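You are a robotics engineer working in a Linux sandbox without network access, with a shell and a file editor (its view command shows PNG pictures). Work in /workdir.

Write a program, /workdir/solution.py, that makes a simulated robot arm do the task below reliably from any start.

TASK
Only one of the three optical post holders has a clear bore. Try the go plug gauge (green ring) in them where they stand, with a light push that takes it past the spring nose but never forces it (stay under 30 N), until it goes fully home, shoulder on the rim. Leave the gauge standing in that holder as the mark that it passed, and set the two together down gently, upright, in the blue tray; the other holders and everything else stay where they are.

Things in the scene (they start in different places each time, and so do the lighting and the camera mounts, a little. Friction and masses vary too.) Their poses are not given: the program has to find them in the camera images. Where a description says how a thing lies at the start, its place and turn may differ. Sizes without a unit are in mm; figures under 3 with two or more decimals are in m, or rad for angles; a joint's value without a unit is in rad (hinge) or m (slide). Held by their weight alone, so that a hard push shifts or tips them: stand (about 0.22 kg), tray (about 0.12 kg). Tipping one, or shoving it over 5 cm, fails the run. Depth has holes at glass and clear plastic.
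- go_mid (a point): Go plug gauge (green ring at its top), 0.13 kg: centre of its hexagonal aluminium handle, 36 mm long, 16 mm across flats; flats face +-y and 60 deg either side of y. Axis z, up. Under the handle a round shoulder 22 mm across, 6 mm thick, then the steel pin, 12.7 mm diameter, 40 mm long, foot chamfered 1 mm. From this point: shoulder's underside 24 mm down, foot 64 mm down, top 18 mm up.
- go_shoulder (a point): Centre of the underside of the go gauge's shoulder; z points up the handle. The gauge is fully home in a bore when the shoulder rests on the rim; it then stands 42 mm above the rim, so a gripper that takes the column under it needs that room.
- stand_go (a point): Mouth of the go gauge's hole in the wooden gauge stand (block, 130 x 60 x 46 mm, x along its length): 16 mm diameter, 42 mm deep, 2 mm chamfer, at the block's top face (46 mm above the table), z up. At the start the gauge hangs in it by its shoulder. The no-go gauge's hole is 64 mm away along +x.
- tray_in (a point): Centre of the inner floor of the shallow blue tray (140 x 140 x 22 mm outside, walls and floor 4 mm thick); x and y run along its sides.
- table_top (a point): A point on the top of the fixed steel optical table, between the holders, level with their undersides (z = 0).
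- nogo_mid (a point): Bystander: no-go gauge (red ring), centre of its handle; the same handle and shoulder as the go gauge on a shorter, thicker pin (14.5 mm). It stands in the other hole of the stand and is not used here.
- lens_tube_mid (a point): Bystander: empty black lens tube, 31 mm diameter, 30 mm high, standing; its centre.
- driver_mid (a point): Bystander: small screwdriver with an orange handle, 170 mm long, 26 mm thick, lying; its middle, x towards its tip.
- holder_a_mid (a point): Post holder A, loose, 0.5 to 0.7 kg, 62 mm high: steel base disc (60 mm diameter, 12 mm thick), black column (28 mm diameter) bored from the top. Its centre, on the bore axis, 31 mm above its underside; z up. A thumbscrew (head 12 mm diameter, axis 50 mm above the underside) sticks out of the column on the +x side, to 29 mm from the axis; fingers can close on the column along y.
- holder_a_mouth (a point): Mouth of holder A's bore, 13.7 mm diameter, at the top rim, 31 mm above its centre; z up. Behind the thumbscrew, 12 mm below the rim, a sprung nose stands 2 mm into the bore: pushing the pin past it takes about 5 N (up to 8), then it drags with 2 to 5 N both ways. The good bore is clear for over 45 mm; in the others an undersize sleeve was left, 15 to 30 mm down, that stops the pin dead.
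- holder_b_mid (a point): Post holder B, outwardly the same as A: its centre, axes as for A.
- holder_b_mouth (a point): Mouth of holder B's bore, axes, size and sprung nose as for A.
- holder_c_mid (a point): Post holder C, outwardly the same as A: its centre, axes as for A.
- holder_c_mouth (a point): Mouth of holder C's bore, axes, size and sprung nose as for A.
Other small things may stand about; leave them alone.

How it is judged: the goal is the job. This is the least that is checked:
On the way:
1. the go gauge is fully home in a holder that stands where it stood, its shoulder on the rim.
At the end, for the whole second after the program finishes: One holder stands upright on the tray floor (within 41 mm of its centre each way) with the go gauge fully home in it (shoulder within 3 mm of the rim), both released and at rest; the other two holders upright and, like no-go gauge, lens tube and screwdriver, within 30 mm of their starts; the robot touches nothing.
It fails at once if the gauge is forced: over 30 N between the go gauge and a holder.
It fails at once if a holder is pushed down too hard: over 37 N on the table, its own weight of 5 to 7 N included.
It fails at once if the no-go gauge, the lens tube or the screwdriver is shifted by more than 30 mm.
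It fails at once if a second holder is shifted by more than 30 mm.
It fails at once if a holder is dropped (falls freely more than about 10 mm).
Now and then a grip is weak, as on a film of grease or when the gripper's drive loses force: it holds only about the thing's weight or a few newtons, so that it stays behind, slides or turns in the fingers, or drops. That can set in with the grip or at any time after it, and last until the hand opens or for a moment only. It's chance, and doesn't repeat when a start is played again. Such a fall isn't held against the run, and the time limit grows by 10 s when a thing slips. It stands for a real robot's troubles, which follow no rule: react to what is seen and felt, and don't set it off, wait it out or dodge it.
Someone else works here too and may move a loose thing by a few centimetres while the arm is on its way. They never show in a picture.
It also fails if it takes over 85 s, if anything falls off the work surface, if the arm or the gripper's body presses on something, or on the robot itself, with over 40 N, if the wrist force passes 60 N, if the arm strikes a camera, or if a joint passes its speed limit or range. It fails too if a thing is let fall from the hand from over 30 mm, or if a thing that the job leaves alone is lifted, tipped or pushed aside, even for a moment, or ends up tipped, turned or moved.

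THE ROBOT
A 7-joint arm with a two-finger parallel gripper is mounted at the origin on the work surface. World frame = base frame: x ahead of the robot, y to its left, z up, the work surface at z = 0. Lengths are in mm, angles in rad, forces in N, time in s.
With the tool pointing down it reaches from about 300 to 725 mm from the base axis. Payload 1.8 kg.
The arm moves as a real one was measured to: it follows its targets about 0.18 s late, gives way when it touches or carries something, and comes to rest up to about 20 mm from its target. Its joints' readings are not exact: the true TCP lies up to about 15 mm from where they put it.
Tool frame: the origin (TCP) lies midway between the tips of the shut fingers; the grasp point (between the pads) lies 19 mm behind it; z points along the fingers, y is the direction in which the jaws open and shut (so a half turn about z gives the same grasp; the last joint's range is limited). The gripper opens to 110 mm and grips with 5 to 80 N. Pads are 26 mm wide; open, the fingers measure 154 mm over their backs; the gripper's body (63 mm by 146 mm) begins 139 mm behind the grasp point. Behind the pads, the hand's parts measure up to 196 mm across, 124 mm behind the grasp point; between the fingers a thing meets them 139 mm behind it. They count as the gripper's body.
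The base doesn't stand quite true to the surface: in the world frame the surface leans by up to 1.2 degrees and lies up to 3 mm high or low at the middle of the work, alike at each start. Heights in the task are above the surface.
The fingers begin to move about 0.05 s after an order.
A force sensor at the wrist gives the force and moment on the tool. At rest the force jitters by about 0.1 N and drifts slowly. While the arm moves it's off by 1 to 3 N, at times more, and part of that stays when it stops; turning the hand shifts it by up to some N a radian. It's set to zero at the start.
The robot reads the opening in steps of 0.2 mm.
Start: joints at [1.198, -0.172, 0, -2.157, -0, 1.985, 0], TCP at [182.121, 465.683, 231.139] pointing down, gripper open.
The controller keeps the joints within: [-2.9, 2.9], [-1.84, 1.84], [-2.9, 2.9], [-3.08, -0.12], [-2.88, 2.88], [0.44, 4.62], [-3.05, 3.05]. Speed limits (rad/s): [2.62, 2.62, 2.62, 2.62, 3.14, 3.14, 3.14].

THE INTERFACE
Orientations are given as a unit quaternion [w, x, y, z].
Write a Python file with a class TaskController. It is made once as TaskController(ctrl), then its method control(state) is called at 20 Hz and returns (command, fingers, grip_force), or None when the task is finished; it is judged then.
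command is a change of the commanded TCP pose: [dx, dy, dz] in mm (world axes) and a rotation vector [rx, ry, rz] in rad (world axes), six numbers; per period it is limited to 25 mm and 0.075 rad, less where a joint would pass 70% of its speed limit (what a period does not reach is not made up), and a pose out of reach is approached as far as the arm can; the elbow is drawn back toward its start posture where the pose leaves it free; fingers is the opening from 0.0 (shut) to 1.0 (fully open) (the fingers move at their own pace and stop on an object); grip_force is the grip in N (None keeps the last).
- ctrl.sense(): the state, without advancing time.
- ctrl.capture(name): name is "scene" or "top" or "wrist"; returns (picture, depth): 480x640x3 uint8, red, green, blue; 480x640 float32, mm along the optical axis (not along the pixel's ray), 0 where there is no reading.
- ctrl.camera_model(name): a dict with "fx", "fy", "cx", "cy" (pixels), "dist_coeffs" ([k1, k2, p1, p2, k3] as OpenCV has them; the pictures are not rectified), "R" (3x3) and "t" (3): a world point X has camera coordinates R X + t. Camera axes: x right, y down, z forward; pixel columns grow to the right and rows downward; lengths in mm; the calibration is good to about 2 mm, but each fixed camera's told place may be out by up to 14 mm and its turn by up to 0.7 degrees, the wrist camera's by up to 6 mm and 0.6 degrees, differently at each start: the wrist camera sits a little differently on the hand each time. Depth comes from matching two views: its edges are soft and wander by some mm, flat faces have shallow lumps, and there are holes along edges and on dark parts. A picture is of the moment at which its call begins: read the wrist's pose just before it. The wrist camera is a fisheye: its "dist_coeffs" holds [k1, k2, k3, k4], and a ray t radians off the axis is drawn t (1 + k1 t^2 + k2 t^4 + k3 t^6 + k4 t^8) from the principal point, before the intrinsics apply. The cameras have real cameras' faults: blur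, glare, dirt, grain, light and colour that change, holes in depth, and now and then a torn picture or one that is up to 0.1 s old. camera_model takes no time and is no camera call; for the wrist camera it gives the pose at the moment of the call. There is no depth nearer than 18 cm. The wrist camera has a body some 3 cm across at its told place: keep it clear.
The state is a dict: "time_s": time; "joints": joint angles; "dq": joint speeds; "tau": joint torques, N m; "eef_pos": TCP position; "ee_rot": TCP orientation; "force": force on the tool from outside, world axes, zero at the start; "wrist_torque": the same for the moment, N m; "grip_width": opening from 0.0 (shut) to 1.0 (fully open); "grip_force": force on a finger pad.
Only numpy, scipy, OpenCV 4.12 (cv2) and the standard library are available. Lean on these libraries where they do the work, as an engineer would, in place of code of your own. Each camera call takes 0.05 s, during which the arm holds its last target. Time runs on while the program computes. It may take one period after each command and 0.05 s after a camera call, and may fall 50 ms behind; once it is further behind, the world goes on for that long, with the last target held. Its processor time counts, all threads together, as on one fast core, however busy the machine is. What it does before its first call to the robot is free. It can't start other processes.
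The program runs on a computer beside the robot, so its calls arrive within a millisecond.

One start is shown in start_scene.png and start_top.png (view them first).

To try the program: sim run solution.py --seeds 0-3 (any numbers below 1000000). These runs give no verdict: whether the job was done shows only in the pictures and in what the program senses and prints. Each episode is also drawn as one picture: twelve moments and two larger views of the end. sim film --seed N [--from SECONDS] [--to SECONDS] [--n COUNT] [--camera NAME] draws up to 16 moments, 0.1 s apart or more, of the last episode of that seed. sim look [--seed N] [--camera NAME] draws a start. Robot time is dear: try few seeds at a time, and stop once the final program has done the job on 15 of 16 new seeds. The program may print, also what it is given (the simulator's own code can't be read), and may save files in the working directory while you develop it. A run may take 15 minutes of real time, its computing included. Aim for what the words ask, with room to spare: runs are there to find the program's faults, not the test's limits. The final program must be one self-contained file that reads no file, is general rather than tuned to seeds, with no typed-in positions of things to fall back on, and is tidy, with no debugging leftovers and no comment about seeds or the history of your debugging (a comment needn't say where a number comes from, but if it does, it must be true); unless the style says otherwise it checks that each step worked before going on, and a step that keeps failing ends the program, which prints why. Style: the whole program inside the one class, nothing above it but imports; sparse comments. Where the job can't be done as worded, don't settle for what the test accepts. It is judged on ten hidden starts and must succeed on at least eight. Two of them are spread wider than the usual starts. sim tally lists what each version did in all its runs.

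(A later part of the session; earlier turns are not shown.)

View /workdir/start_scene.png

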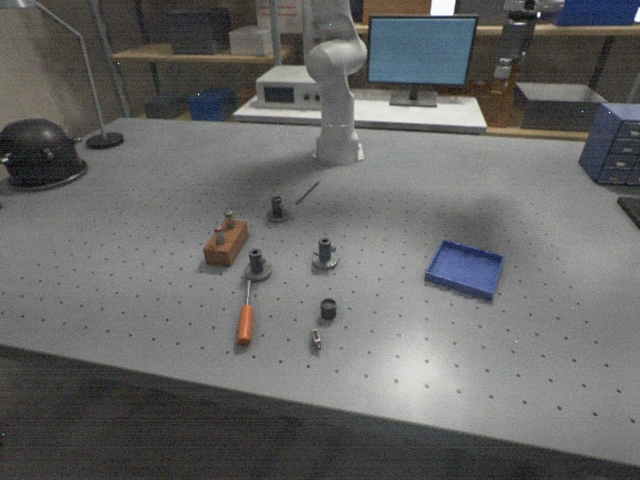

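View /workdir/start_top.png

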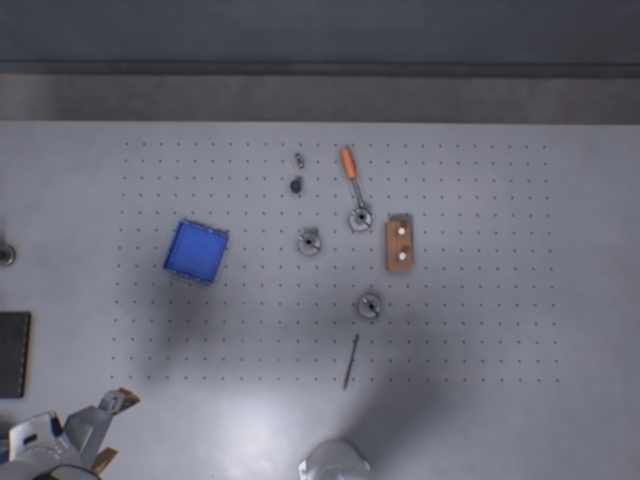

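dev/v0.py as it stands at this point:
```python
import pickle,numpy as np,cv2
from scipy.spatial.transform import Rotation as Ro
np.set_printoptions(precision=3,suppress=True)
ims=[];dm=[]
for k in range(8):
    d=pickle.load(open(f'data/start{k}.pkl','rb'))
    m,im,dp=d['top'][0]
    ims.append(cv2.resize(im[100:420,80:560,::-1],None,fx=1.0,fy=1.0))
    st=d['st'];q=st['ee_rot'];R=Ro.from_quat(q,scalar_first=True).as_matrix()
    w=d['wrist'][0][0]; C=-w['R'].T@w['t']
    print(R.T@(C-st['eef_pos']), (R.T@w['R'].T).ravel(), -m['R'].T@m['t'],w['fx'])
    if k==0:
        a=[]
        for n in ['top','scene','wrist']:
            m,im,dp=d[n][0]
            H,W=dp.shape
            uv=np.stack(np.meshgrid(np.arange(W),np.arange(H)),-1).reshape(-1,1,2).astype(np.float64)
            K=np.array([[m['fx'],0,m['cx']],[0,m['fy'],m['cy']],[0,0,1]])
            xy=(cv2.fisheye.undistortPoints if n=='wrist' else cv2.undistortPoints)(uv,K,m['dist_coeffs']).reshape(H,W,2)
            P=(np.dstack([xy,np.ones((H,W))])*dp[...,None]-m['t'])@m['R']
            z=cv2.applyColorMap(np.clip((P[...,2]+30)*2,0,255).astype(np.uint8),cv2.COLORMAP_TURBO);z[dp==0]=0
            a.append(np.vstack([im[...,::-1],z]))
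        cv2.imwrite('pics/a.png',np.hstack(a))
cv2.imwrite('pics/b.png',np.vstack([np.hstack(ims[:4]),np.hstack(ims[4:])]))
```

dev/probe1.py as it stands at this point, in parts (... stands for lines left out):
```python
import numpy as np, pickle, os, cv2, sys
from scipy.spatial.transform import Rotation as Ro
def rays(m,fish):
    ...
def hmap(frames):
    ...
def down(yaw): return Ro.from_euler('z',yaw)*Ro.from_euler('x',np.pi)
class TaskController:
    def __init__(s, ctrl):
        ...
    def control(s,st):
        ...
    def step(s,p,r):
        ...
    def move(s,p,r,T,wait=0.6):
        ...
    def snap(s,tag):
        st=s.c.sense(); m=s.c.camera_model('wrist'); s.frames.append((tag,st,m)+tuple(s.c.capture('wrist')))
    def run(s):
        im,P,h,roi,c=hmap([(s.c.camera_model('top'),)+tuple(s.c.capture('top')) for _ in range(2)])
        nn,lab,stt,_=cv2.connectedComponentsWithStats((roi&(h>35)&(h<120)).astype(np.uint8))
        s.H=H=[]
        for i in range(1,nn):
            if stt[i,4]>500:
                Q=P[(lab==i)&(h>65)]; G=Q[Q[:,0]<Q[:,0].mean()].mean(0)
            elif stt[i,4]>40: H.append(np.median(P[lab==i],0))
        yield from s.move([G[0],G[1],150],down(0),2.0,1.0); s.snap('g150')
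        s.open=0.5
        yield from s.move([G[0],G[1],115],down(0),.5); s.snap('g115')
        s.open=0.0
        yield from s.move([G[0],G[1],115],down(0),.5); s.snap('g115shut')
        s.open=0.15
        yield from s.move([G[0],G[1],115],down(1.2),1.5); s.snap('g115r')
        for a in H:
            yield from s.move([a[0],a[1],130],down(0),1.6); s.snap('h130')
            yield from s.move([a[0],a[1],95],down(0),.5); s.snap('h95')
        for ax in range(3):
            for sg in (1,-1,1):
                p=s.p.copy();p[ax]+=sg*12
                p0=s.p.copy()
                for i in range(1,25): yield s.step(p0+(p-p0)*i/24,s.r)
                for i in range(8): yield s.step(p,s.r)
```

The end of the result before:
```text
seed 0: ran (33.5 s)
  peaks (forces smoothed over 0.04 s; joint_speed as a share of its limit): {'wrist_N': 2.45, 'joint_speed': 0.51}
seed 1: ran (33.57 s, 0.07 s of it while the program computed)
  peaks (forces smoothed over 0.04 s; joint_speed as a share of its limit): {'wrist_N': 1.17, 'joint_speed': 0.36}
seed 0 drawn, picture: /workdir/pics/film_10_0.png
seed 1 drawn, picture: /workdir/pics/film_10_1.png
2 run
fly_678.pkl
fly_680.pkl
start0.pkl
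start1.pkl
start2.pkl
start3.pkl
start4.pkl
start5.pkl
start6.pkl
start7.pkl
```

```bash
cd /workdir; cat > dev/plot.py <<'E'
import numpy as np,cv2
def plot(t,series,fn,W=1800,H=220):
    rows=[]
    for name,Y in series:
        Y=np.array(Y,float).reshape(len(t),-1);im=np.full((H,W,3),255,np.uint8)
        lo,hi=np.nanmin(Y),np.nanmax(Y);hi+=1e-6
        X=(np.array(t)-t[0])/(t[-1]-t[0])*(W-60)+50
        for s in range(int(t[0])+1,int(t[-1])+1):
            x=int((s-t[0])/(t[-1]-t[0])*(W-60)+50);cv2.line(im,(x,0),(x,H),(225,225,225));cv2.putText(im,str(s),(x,H-3),0,.35,(0,0,0))
        for v in np.linspace(lo,hi,5):
            y=int(H-12-(v-lo)/(hi-lo)*(H-24));cv2.line(im,(50,y),(W,y),(225,225,225));cv2.putText(im,'%.2f'%v,(0,y+4),0,.38,(0,0,0))
        for j in range(Y.shape[1]):
            cv2.polylines(im,[np.c_[X,H-12-(Y[:,j]-lo)/(hi-lo)*(H-24)].astype(np.int32)],0,[(0,0,255),(0,160,0),(255,0,0),(0,0,0),(200,0,200),(0,200,200),(200,200,0)][j],1,16)
        cv2.putText(im,name,(60,14),0,.5,(0,0,0));rows.append(im)
    cv2.imwrite(fn,np.vstack(rows))
E
cat > dev/v1.py <<'E'
import pickle,numpy as np,cv2,sys
from plot import plot
from scipy.spatial.transform import Rotation as Ro
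log,fr=pickle.load(open('data/fly_678.pkl','rb'))
t=[l[0]['time_s'] for l in log]
plot(t,[('err',np.clip([l[0]['eef_pos']-l[1] for l in log],-15,15)),('roterr deg',np.clip([np.degrees((Ro.from_quat(l[0]['ee_rot'],scalar_first=True)*Ro.from_quat(l[2]).inv()).as_rotvec()) for l in log],-4,4)),('F',[l[0]['force'] for l in log]),('T',[l[0]['wrist_torque'] for l in log]),('w',[l[0]['grip_width'] for l in log])],'pics/a.png')
a=[]
for f in ['678','680']:
  log,fr=pickle.load(open(f'data/fly_{f}.pkl','rb'))
  for i in [0,1,2,3,5,7]:
    im=fr[i][3][...,::-1]; a.append(cv2.resize(im[200:360,230:390],None,fx=3,fy=3,interpolation=cv2.INTER_CUBIC))
cv2.imwrite('pics/b.png',np.vstack([np.hstack(a[i:i+4]) for i in (0,4,8)]))
l=log[-290:]
plot([x[0]['time_s'] for x in l],[(n,[[x[0]['eef_pos'][k]-l[0][0]['eef_pos'][k],x[1][k]-l[0][1][k]] for x in l]) for k,n in enumerate('xyz')]+[('rot',[np.degrees((Ro.from_quat(x[0]['ee_rot'],scalar_first=True)*Ro.from_quat(x[2]).inv()).as_rotvec()) for x in l]),('F',[x[0]['force'] for x in l])],'pics/c.png')
E
python3 dev/v1.py
```

View /workdir/pics/a.png

View /workdir/pics/b.png

View /workdir/pics/c.png

View /workdir/pics/film_10_0.png

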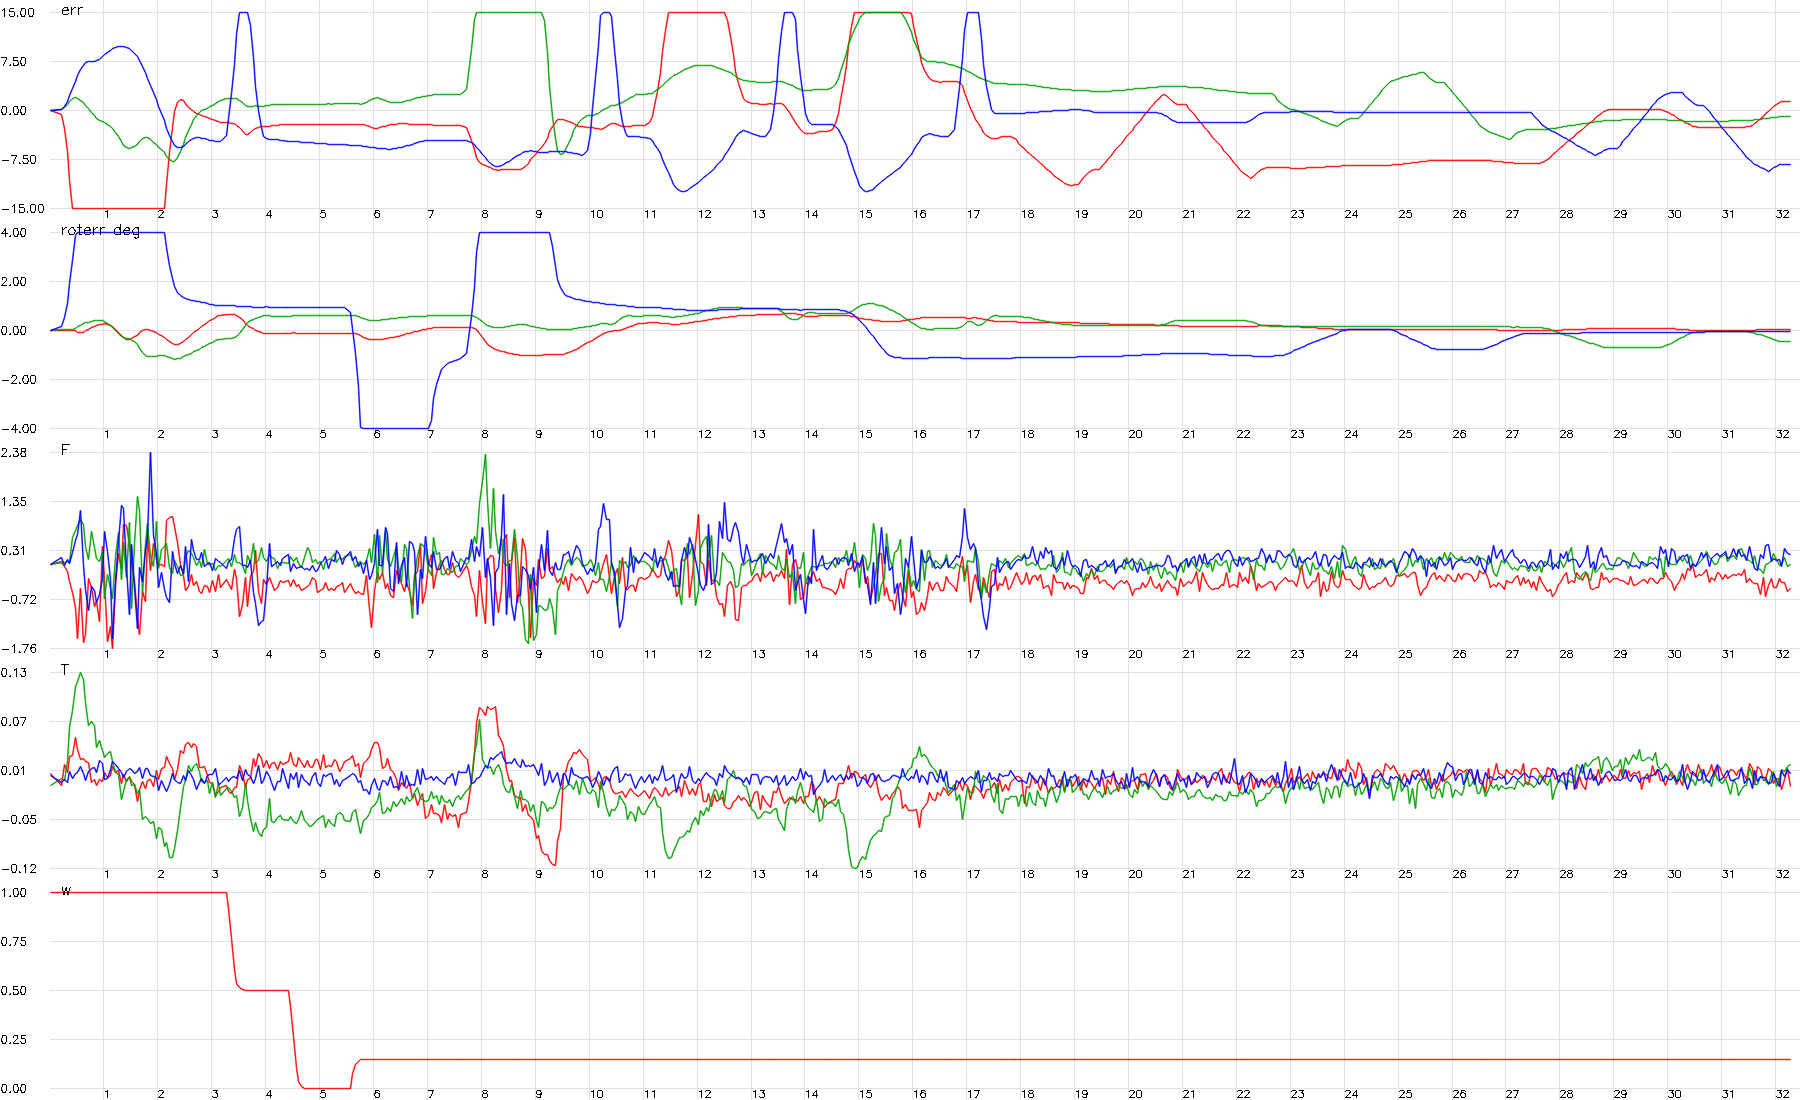

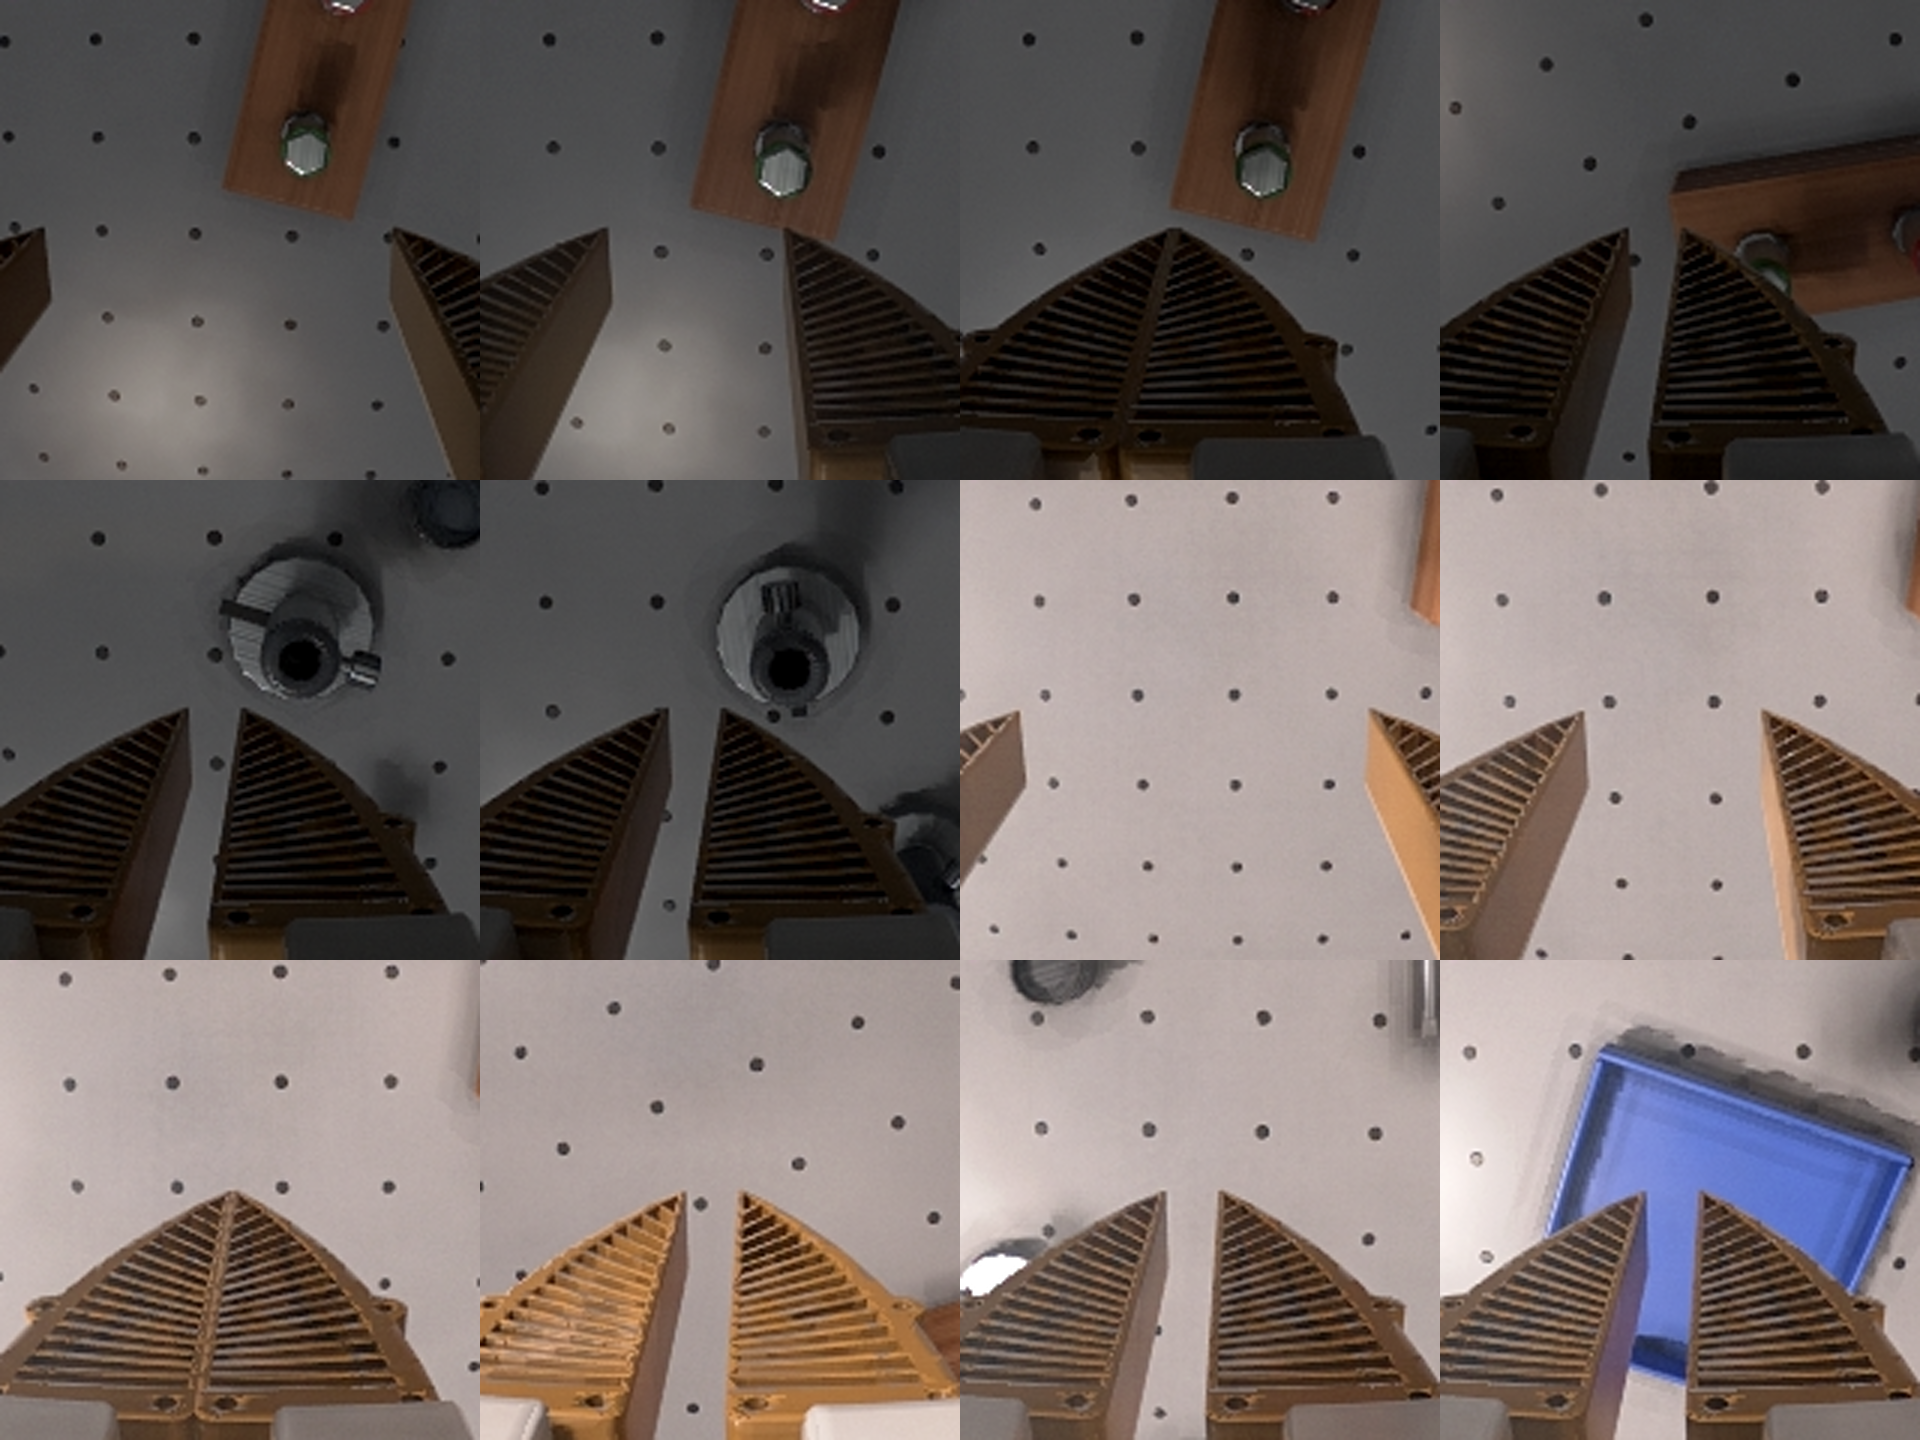

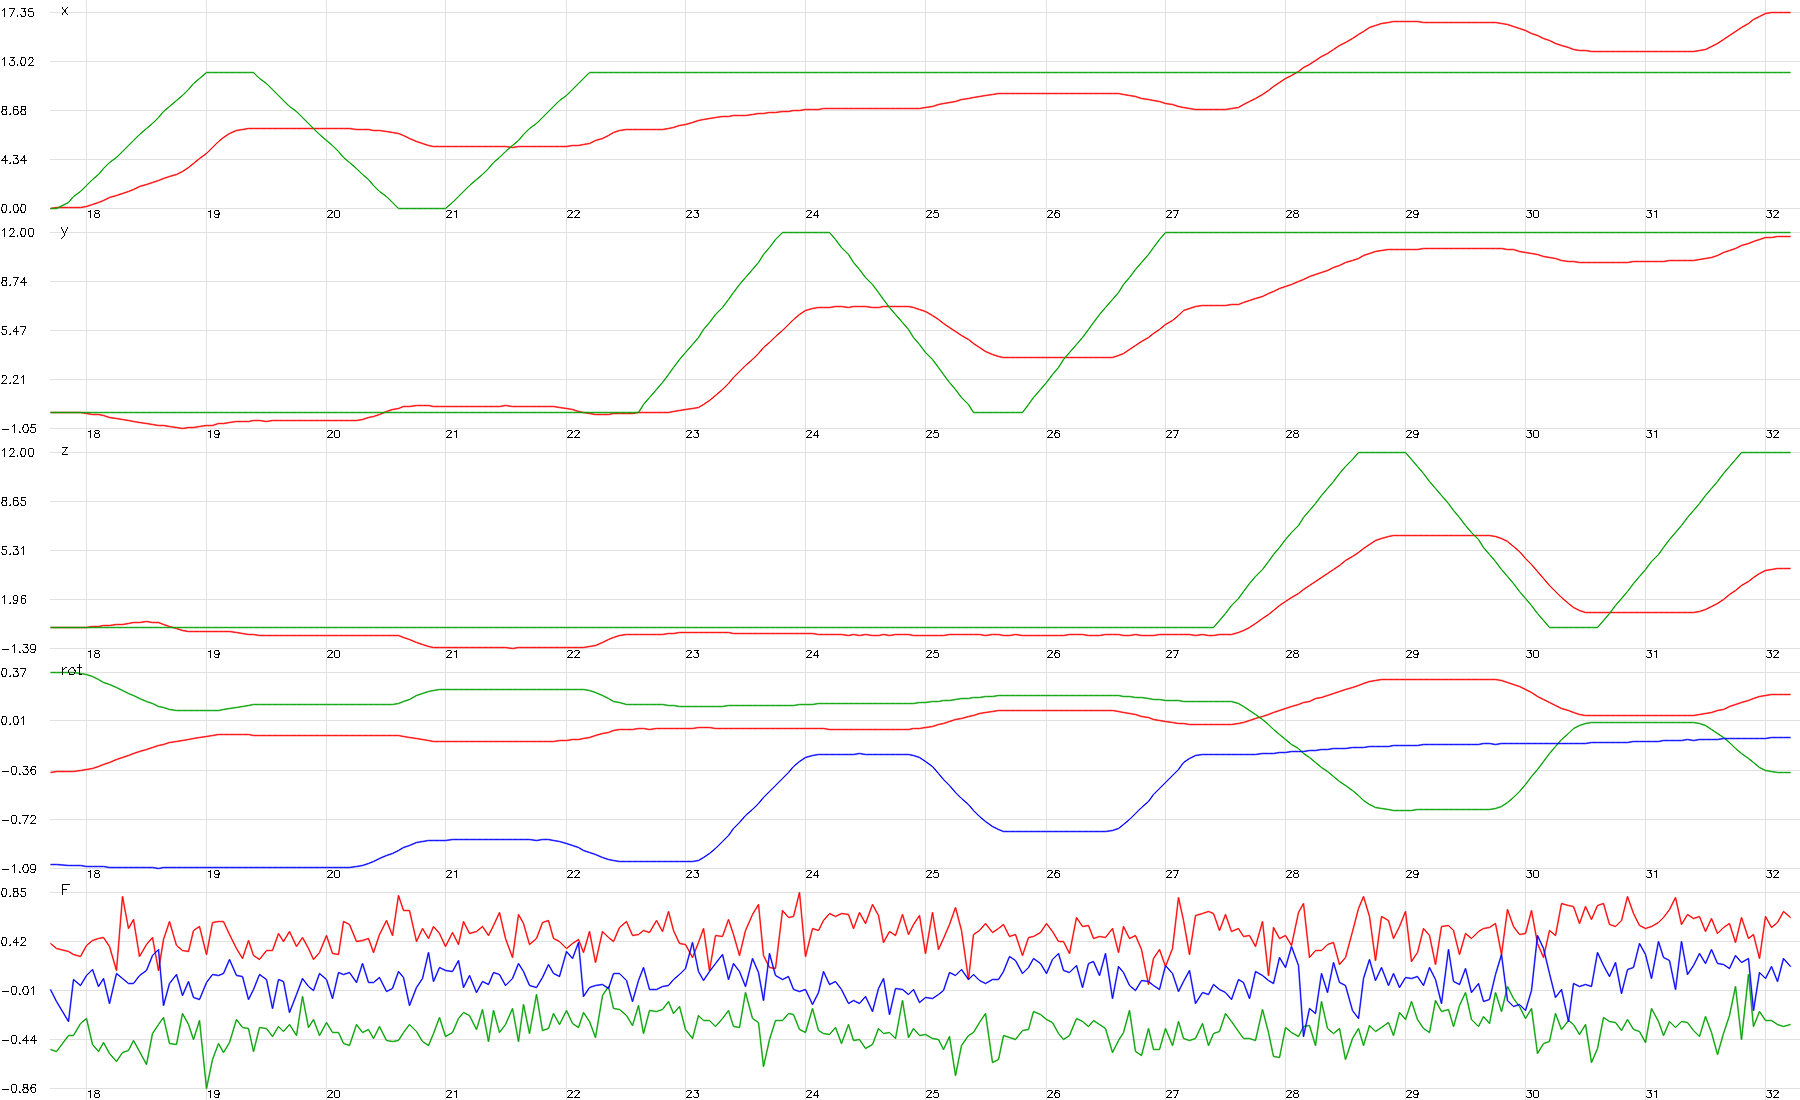

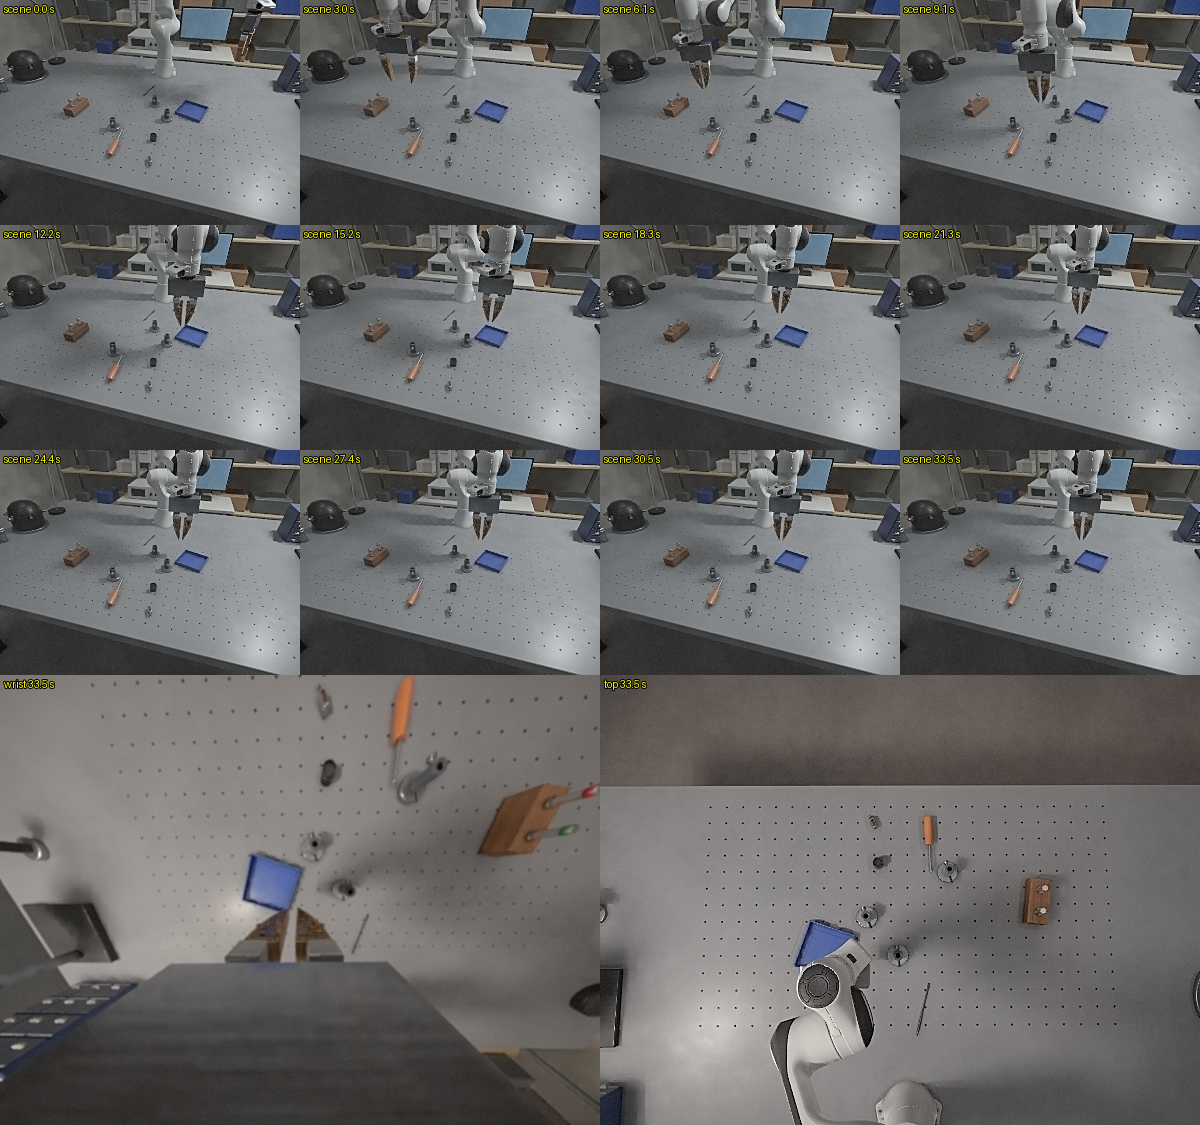

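```bash
cd /workdir; cat > dev/kin.py <<'E'
import numpy as np
from scipy.spatial.transform import Rotation as Ro
DH=[(0,333,0),(0,0,-1),(0,316,1),(82.5,0,1),(-82.5,384,-1),(0,0,1),(88,0,1)]
def chain(q):
    T=np.eye(4);Z=[];O=[]
    for (a,d,s),t in zip(DH,q):
        ca,sa=(1,0) if s==0 else (0,s);c,n=np.cos(t),np.sin(t)
        T=T@np.array([[c,-n,0,a],[n*ca,c*ca,-sa,-d*sa],[n*sa,c*sa,ca,d*ca],[0,0,0,1]]);Z.append(T[:3,2]);O.append(T[:3,3])
    return T,np.array(Z),np.array(O)
def jac(q,p):
    T,Z,O=chain(q);return np.vstack([np.cross(Z,p-O).T,Z.T])
E
cat > dev/v2.py <<'E'
import pickle,numpy as np,cv2,sys
from plot import plot
from kin import *
np.set_printoptions(precision=4,suppress=True,linewidth=150)
log,fr=pickle.load(open('data/fly_678.pkl','rb'))
for l in log[::100]:
    st=l[0];T,_,_=chain(st['joints']);R=Ro.from_quat(st['ee_rot'],scalar_first=True).as_matrix()
    print(T[:3,:3].T@(st['eef_pos']-T[:3,3]),Ro.from_matrix(T[:3,:3].T@R).as_rotvec(),st['joints'])
tool=T[:3,:3].T@(st['eef_pos']-T[:3,3]);Rt=T[:3,:3].T@R
q0=np.array([1.198,-0.172,0,-2.157,0,1.985,0]);q=q0.copy();QC=[]
for l in log:
    for i in range(6):
        T,_,_=chain(q);p=T[:3,3]+T[:3,:3]@tool;e=np.r_[(l[1]-p)/1000,(Ro.from_quat(l[2])*Ro.from_matrix(T[:3,:3]@Rt).inv()).as_rotvec()]
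        J=jac(q,p);J[:3]/=1000;Ji=np.linalg.pinv(J);q=q+Ji@e+(np.eye(7)-Ji@J)@(q0-q)*(.1 if i==0 else 0)
    QC.append(q)
QC=np.array(QC);Q=np.array([l[0]['joints'] for l in log]);t=np.array([l[0]['time_s'] for l in log]);tau=np.array([l[0]['tau'] for l in log])
s=slice(-300,None)
plot(t[s],[(str(j+1),1000*np.c_[Q[s,j]-Q[s,j][0],QC[s,j]-Q[s,j][0]]) for j in range(7)],'pics/a.png',H=160)
plot(t,[(str(j+1),np.clip(1000*(QC[:,j]-Q[:,j]),-40,40)) for j in range(7)],'pics/b.png',H=160)
plot(t[s],[(str(j+1),tau[s,j]) for j in range(7)],'pics/c.png',H=160)
E
python3 dev/v2.py
```

View /workdir/pics/a.png

View /workdir/pics/c.png

```text
[  0.   -0.  348.3] [ 0. -0. -0.] [ 1.198  -0.1694  0.     -2.1574  0.      1.9853 -0.    ]
[ -0.   -0.  348.3] [ 0. -0.  0.] [ 0.6855  0.5836 -0.0759 -1.4381  0.0507  2.0103  0.5839]
[ -0.   -0.  348.3] [ 0. -0.  0.] [ 0.2941  0.5084 -0.1291 -1.5653  0.0712  2.0648  0.1291]
[ -0.   -0.  348.3] [ 0. -0. -0.] [ 0.1972 -0.022  -0.0415 -2.3077  0.0094  2.2719  0.1678]
[ -0.   -0.  348.3] [ 0. -0. -0.] [ 0.1401 -0.142  -0.0282 -2.5025 -0.0003  2.3567  0.1292]
[  0.   -0.  348.3] [ 0. -0. -0.] [ 0.1228 -0.1384 -0.0079 -2.4977 -0.0003  2.3571  0.1286]
[ -0.   -0.  348.3] [ 0. -0. -0.] [ 0.1256 -0.1268  0.0013 -2.4822 -0.0003  2.3566  0.1286]
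```

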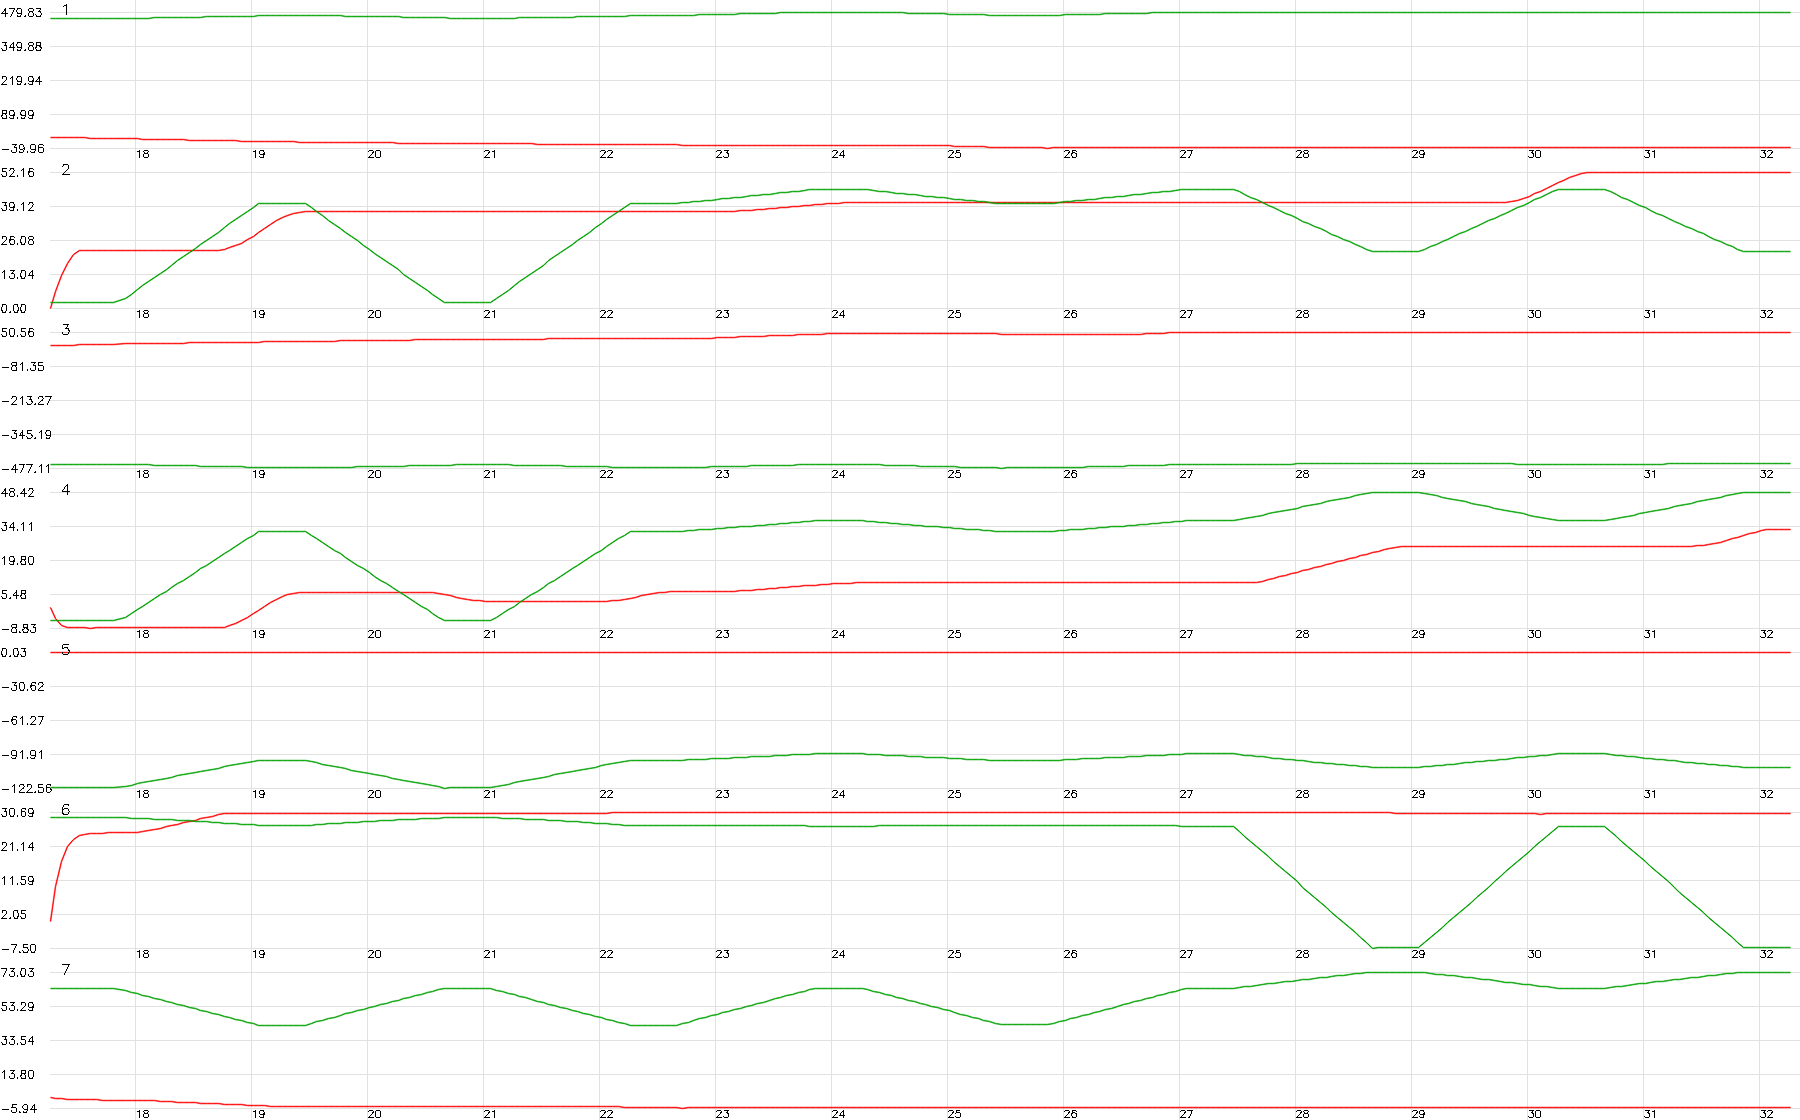

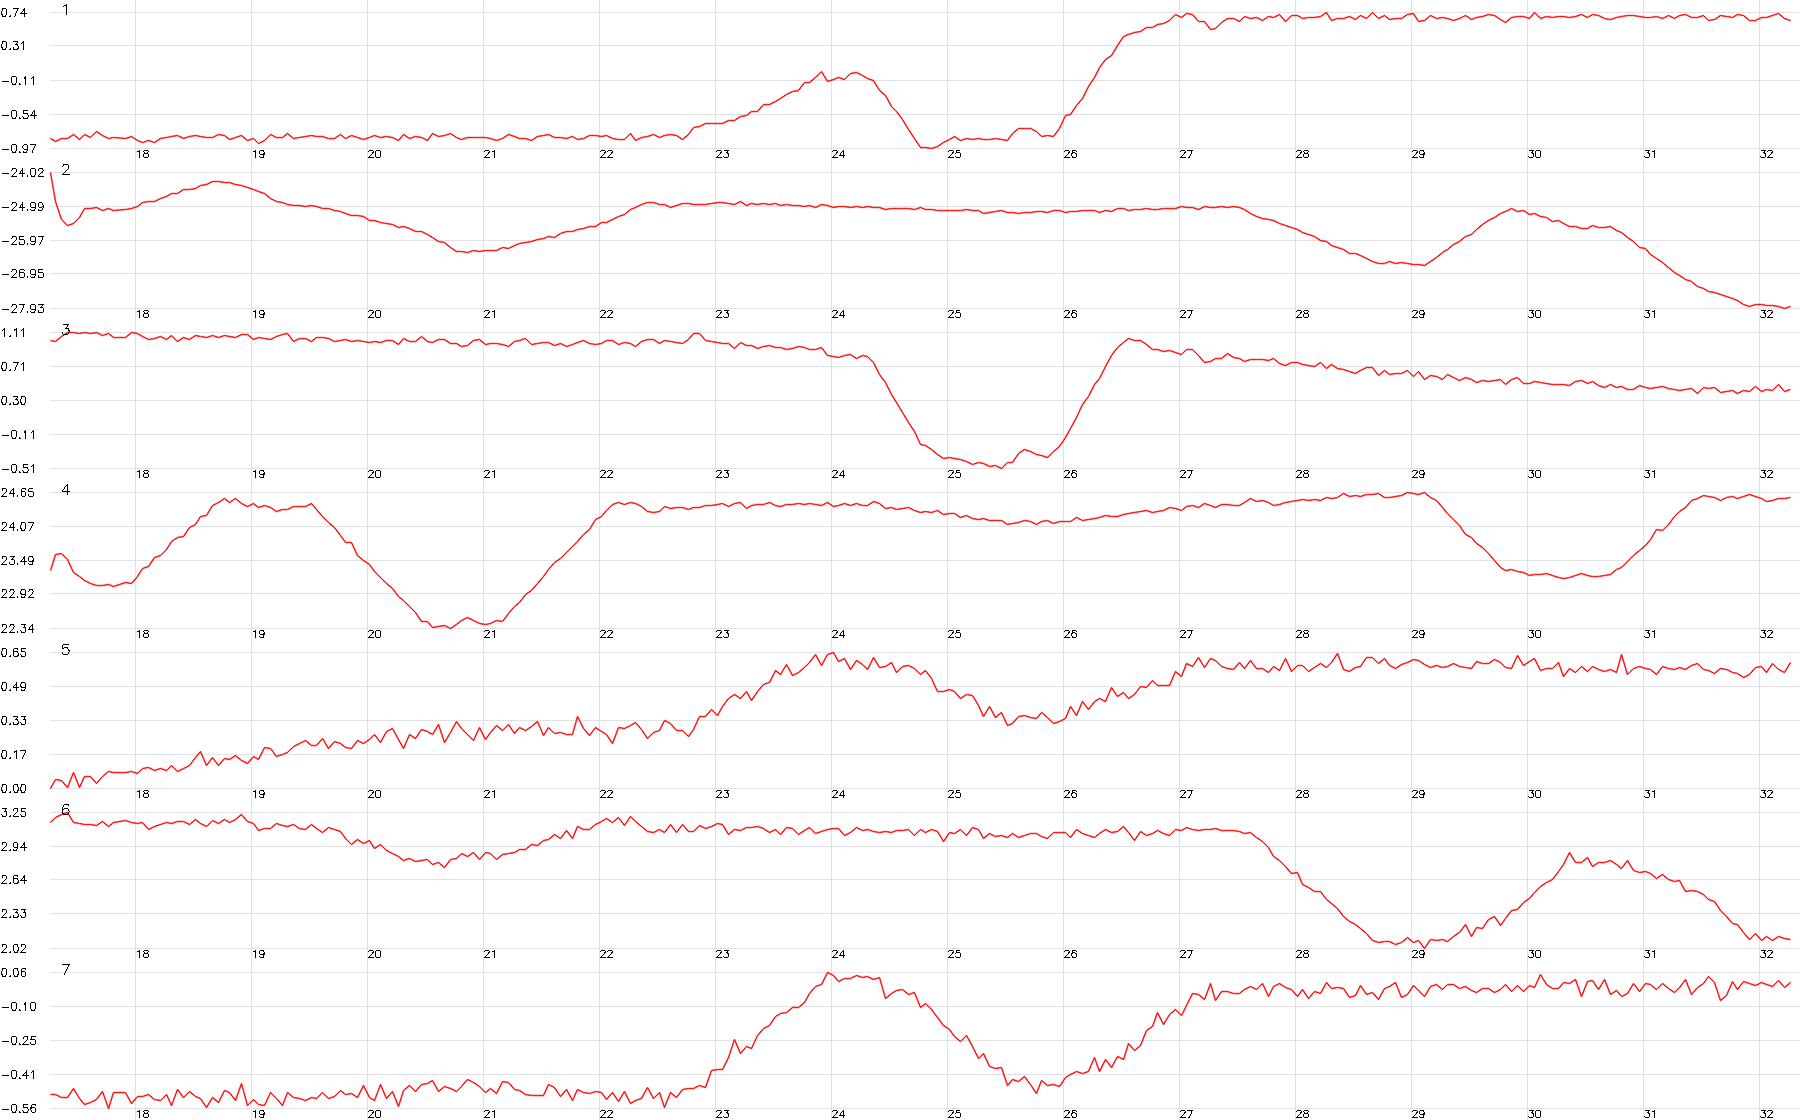

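```bash
cd /workdir; python3 - <<'E'
s=open('dev/probe1.py').read()
i=s.index('    def run(s):')
s=s[:i]+'''    def run(s):
        s.H=[[1]]; rng=np.random.default_rng(0)
        for c,y in (([480,150,180],0.3),([640,-150,180],-.8)):
            yield from s.move(c,down(y),2.0,0.5)
            for k in range(22):
                yield from s.move(np.array(c)+rng.uniform(-15,15,3),Ro.from_rotvec(rng.uniform(-.04,.04,3))*down(y),rng.choice([.1,.15,.5]),rng.choice([.2,.5]))
'''
open('dev/probe2.py','w').write(s)
E
sim run dev/probe2.py --seeds 2
cat > dev/id.py <<'E'
import pickle,numpy as np
from kin import *
from plot import plot
np.set_printoptions(precision=3,suppress=True,linewidth=170)
log,fr=pickle.load(open('data/fly_1.pkl','rb'))
Q=np.array([l[0]['joints'] for l in log]);dQ=np.array([l[0]['dq'] for l in log]);t=np.array([l[0]['time_s'] for l in log]);tau=np.array([l[0]['tau'] for l in log])
def fk(q):
    T,_,_=chain(q);p=T[:3,3]+T[:3,2]*348.3;J=jac(q,p);J[:3]/=1000;return p,T[:3,:3],J
QD=[]
for l,q in zip(log,Q):
    q=q.copy()
    for i in range(4):
        p,R,J=fk(q);q+=np.linalg.pinv(J)@np.r_[(l[1]-p)/1000,(Ro.from_quat(l[2])*Ro.from_matrix(R).inv()).as_rotvec()]
    QD.append(q)
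QD=np.array(QD)
def grav(q):
    T=np.eye(4);Ts=[]
    for (a,d,s),t in zip(DH,q):
        ca,sa=(1,0) if s==0 else (0,s);c,n=np.cos(t),np.sin(t)
        T=T@np.array([[c,-n,0,a/1e3],[n*ca,c*ca,-sa,-d*sa/1e3],[n*sa,c*sa,ca,d*ca/1e3],[0,0,0,1]]);Ts.append(T)
    Y=np.zeros((7,28))
    for i in range(7):
        for j in range(i+1):
            z=Ts[j][:3,2]
            Y[j,4*i]=np.cross(z,Ts[i][:3,3]-Ts[j][:3,3])[2]
            for k in range(3):Y[j,4*i+1+k]=np.cross(z,Ts[i][:3,k])[2]
    return Y*9.81
G=[grav(q) for q in Q]
A=[];b=[];idx=[]
for k in range(5,len(Q)):
    if abs(dQ[k]).max()>.25: continue
    p,R,J=fk(Q[k]);cols=[]
    for lag in (0,1,2):
        e=QD[k-lag]-Q[k];cols+=[np.diag(e),J.T@np.diag([1,1,1,0,0,0])@(J@e)[:,None],J.T@np.diag([0,0,0,1,1,1])@(J@e)[:,None]]
    e=-dQ[k];cols+=[np.diag(e),J.T@np.diag([1,1,1,0,0,0])@(J@e)[:,None],J.T@np.diag([0,0,0,1,1,1])@(J@e)[:,None]]
    A.append(np.hstack(cols+[G[k],np.eye(7)]));b.append(tau[k]);idx.append(k)
A=np.array(A);b=np.array(b)
x=np.linalg.lstsq(A.reshape(-1,A.shape[2]),b.ravel(),rcond=1e-7)[0]
print(x[:36].reshape(4,9),x[:27].reshape(3,9).sum(0),x[-7:]);r=b-A@x;print(r.std(0))
u=tau-np.array(G)@x[36:64]-x[-7:]
plot(t,[(str(j+1),np.c_[np.clip(u[:,j],-3,3),np.clip(dQ[:,j]*20,-3,3)]) for j in range(7)],'pics/a.png',H=160)
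plot(t[idx],[(str(j+1),r[:,j]) for j in range(7)],'pics/b.png',H=160)
for j in range(7):
    print(j,[np.median(u[(s*dQ[:,j]>.008)&(s*dQ[:,j]<.05),j]).round(2) for s in (1,-1)])
E
python3 dev/id.py
```

View /workdir/pics/a.png

```text
seed 2: ran (33.55 s)
  peaks (forces smoothed over 0.04 s; joint_speed as a share of its limit): {'wrist_N': 1.9, 'joint_speed': 0.2}
seed 2 drawn, picture: /workdir/pics/film_11_2.png
1 run
[[-35.6    -3.242  -2.048   2.203   3.207   0.044   4.108 -26.885  -3.748]
 [172.11   46.325  86.367  11.573  24.993  18.215   2.593 242.901   3.393]
 [-93.88   11.725 -58.075   9.704   3.575   8.4    13.483 -21.88    0.212]
 [ -1.847   6.759  -2.811   3.698   2.807   2.493   1.768  20.868   0.021]] [ 42.63   54.809  26.244  23.48   31.774  26.658  20.184 194.136  -0.142] [ -0.202  48.394   0.617 -54.304   1.609 -57.611   0.069]
[0.515 0.314 0.472 0.334 0.162 0.169 0.114]
0 [np.float64(0.54), np.float64(-0.6)]
1 [np.float64(0.54), np.float64(-1.52)]
2 [np.float64(0.42), np.float64(-0.89)]
3 [np.float64(1.58), np.float64(-0.48)]
4 [np.float64(0.84), np.float64(-0.94)]
5 [np.float64(0.42), np.float64(-0.79)]
6 [np.float64(0.45), np.float64(-0.58)]
```

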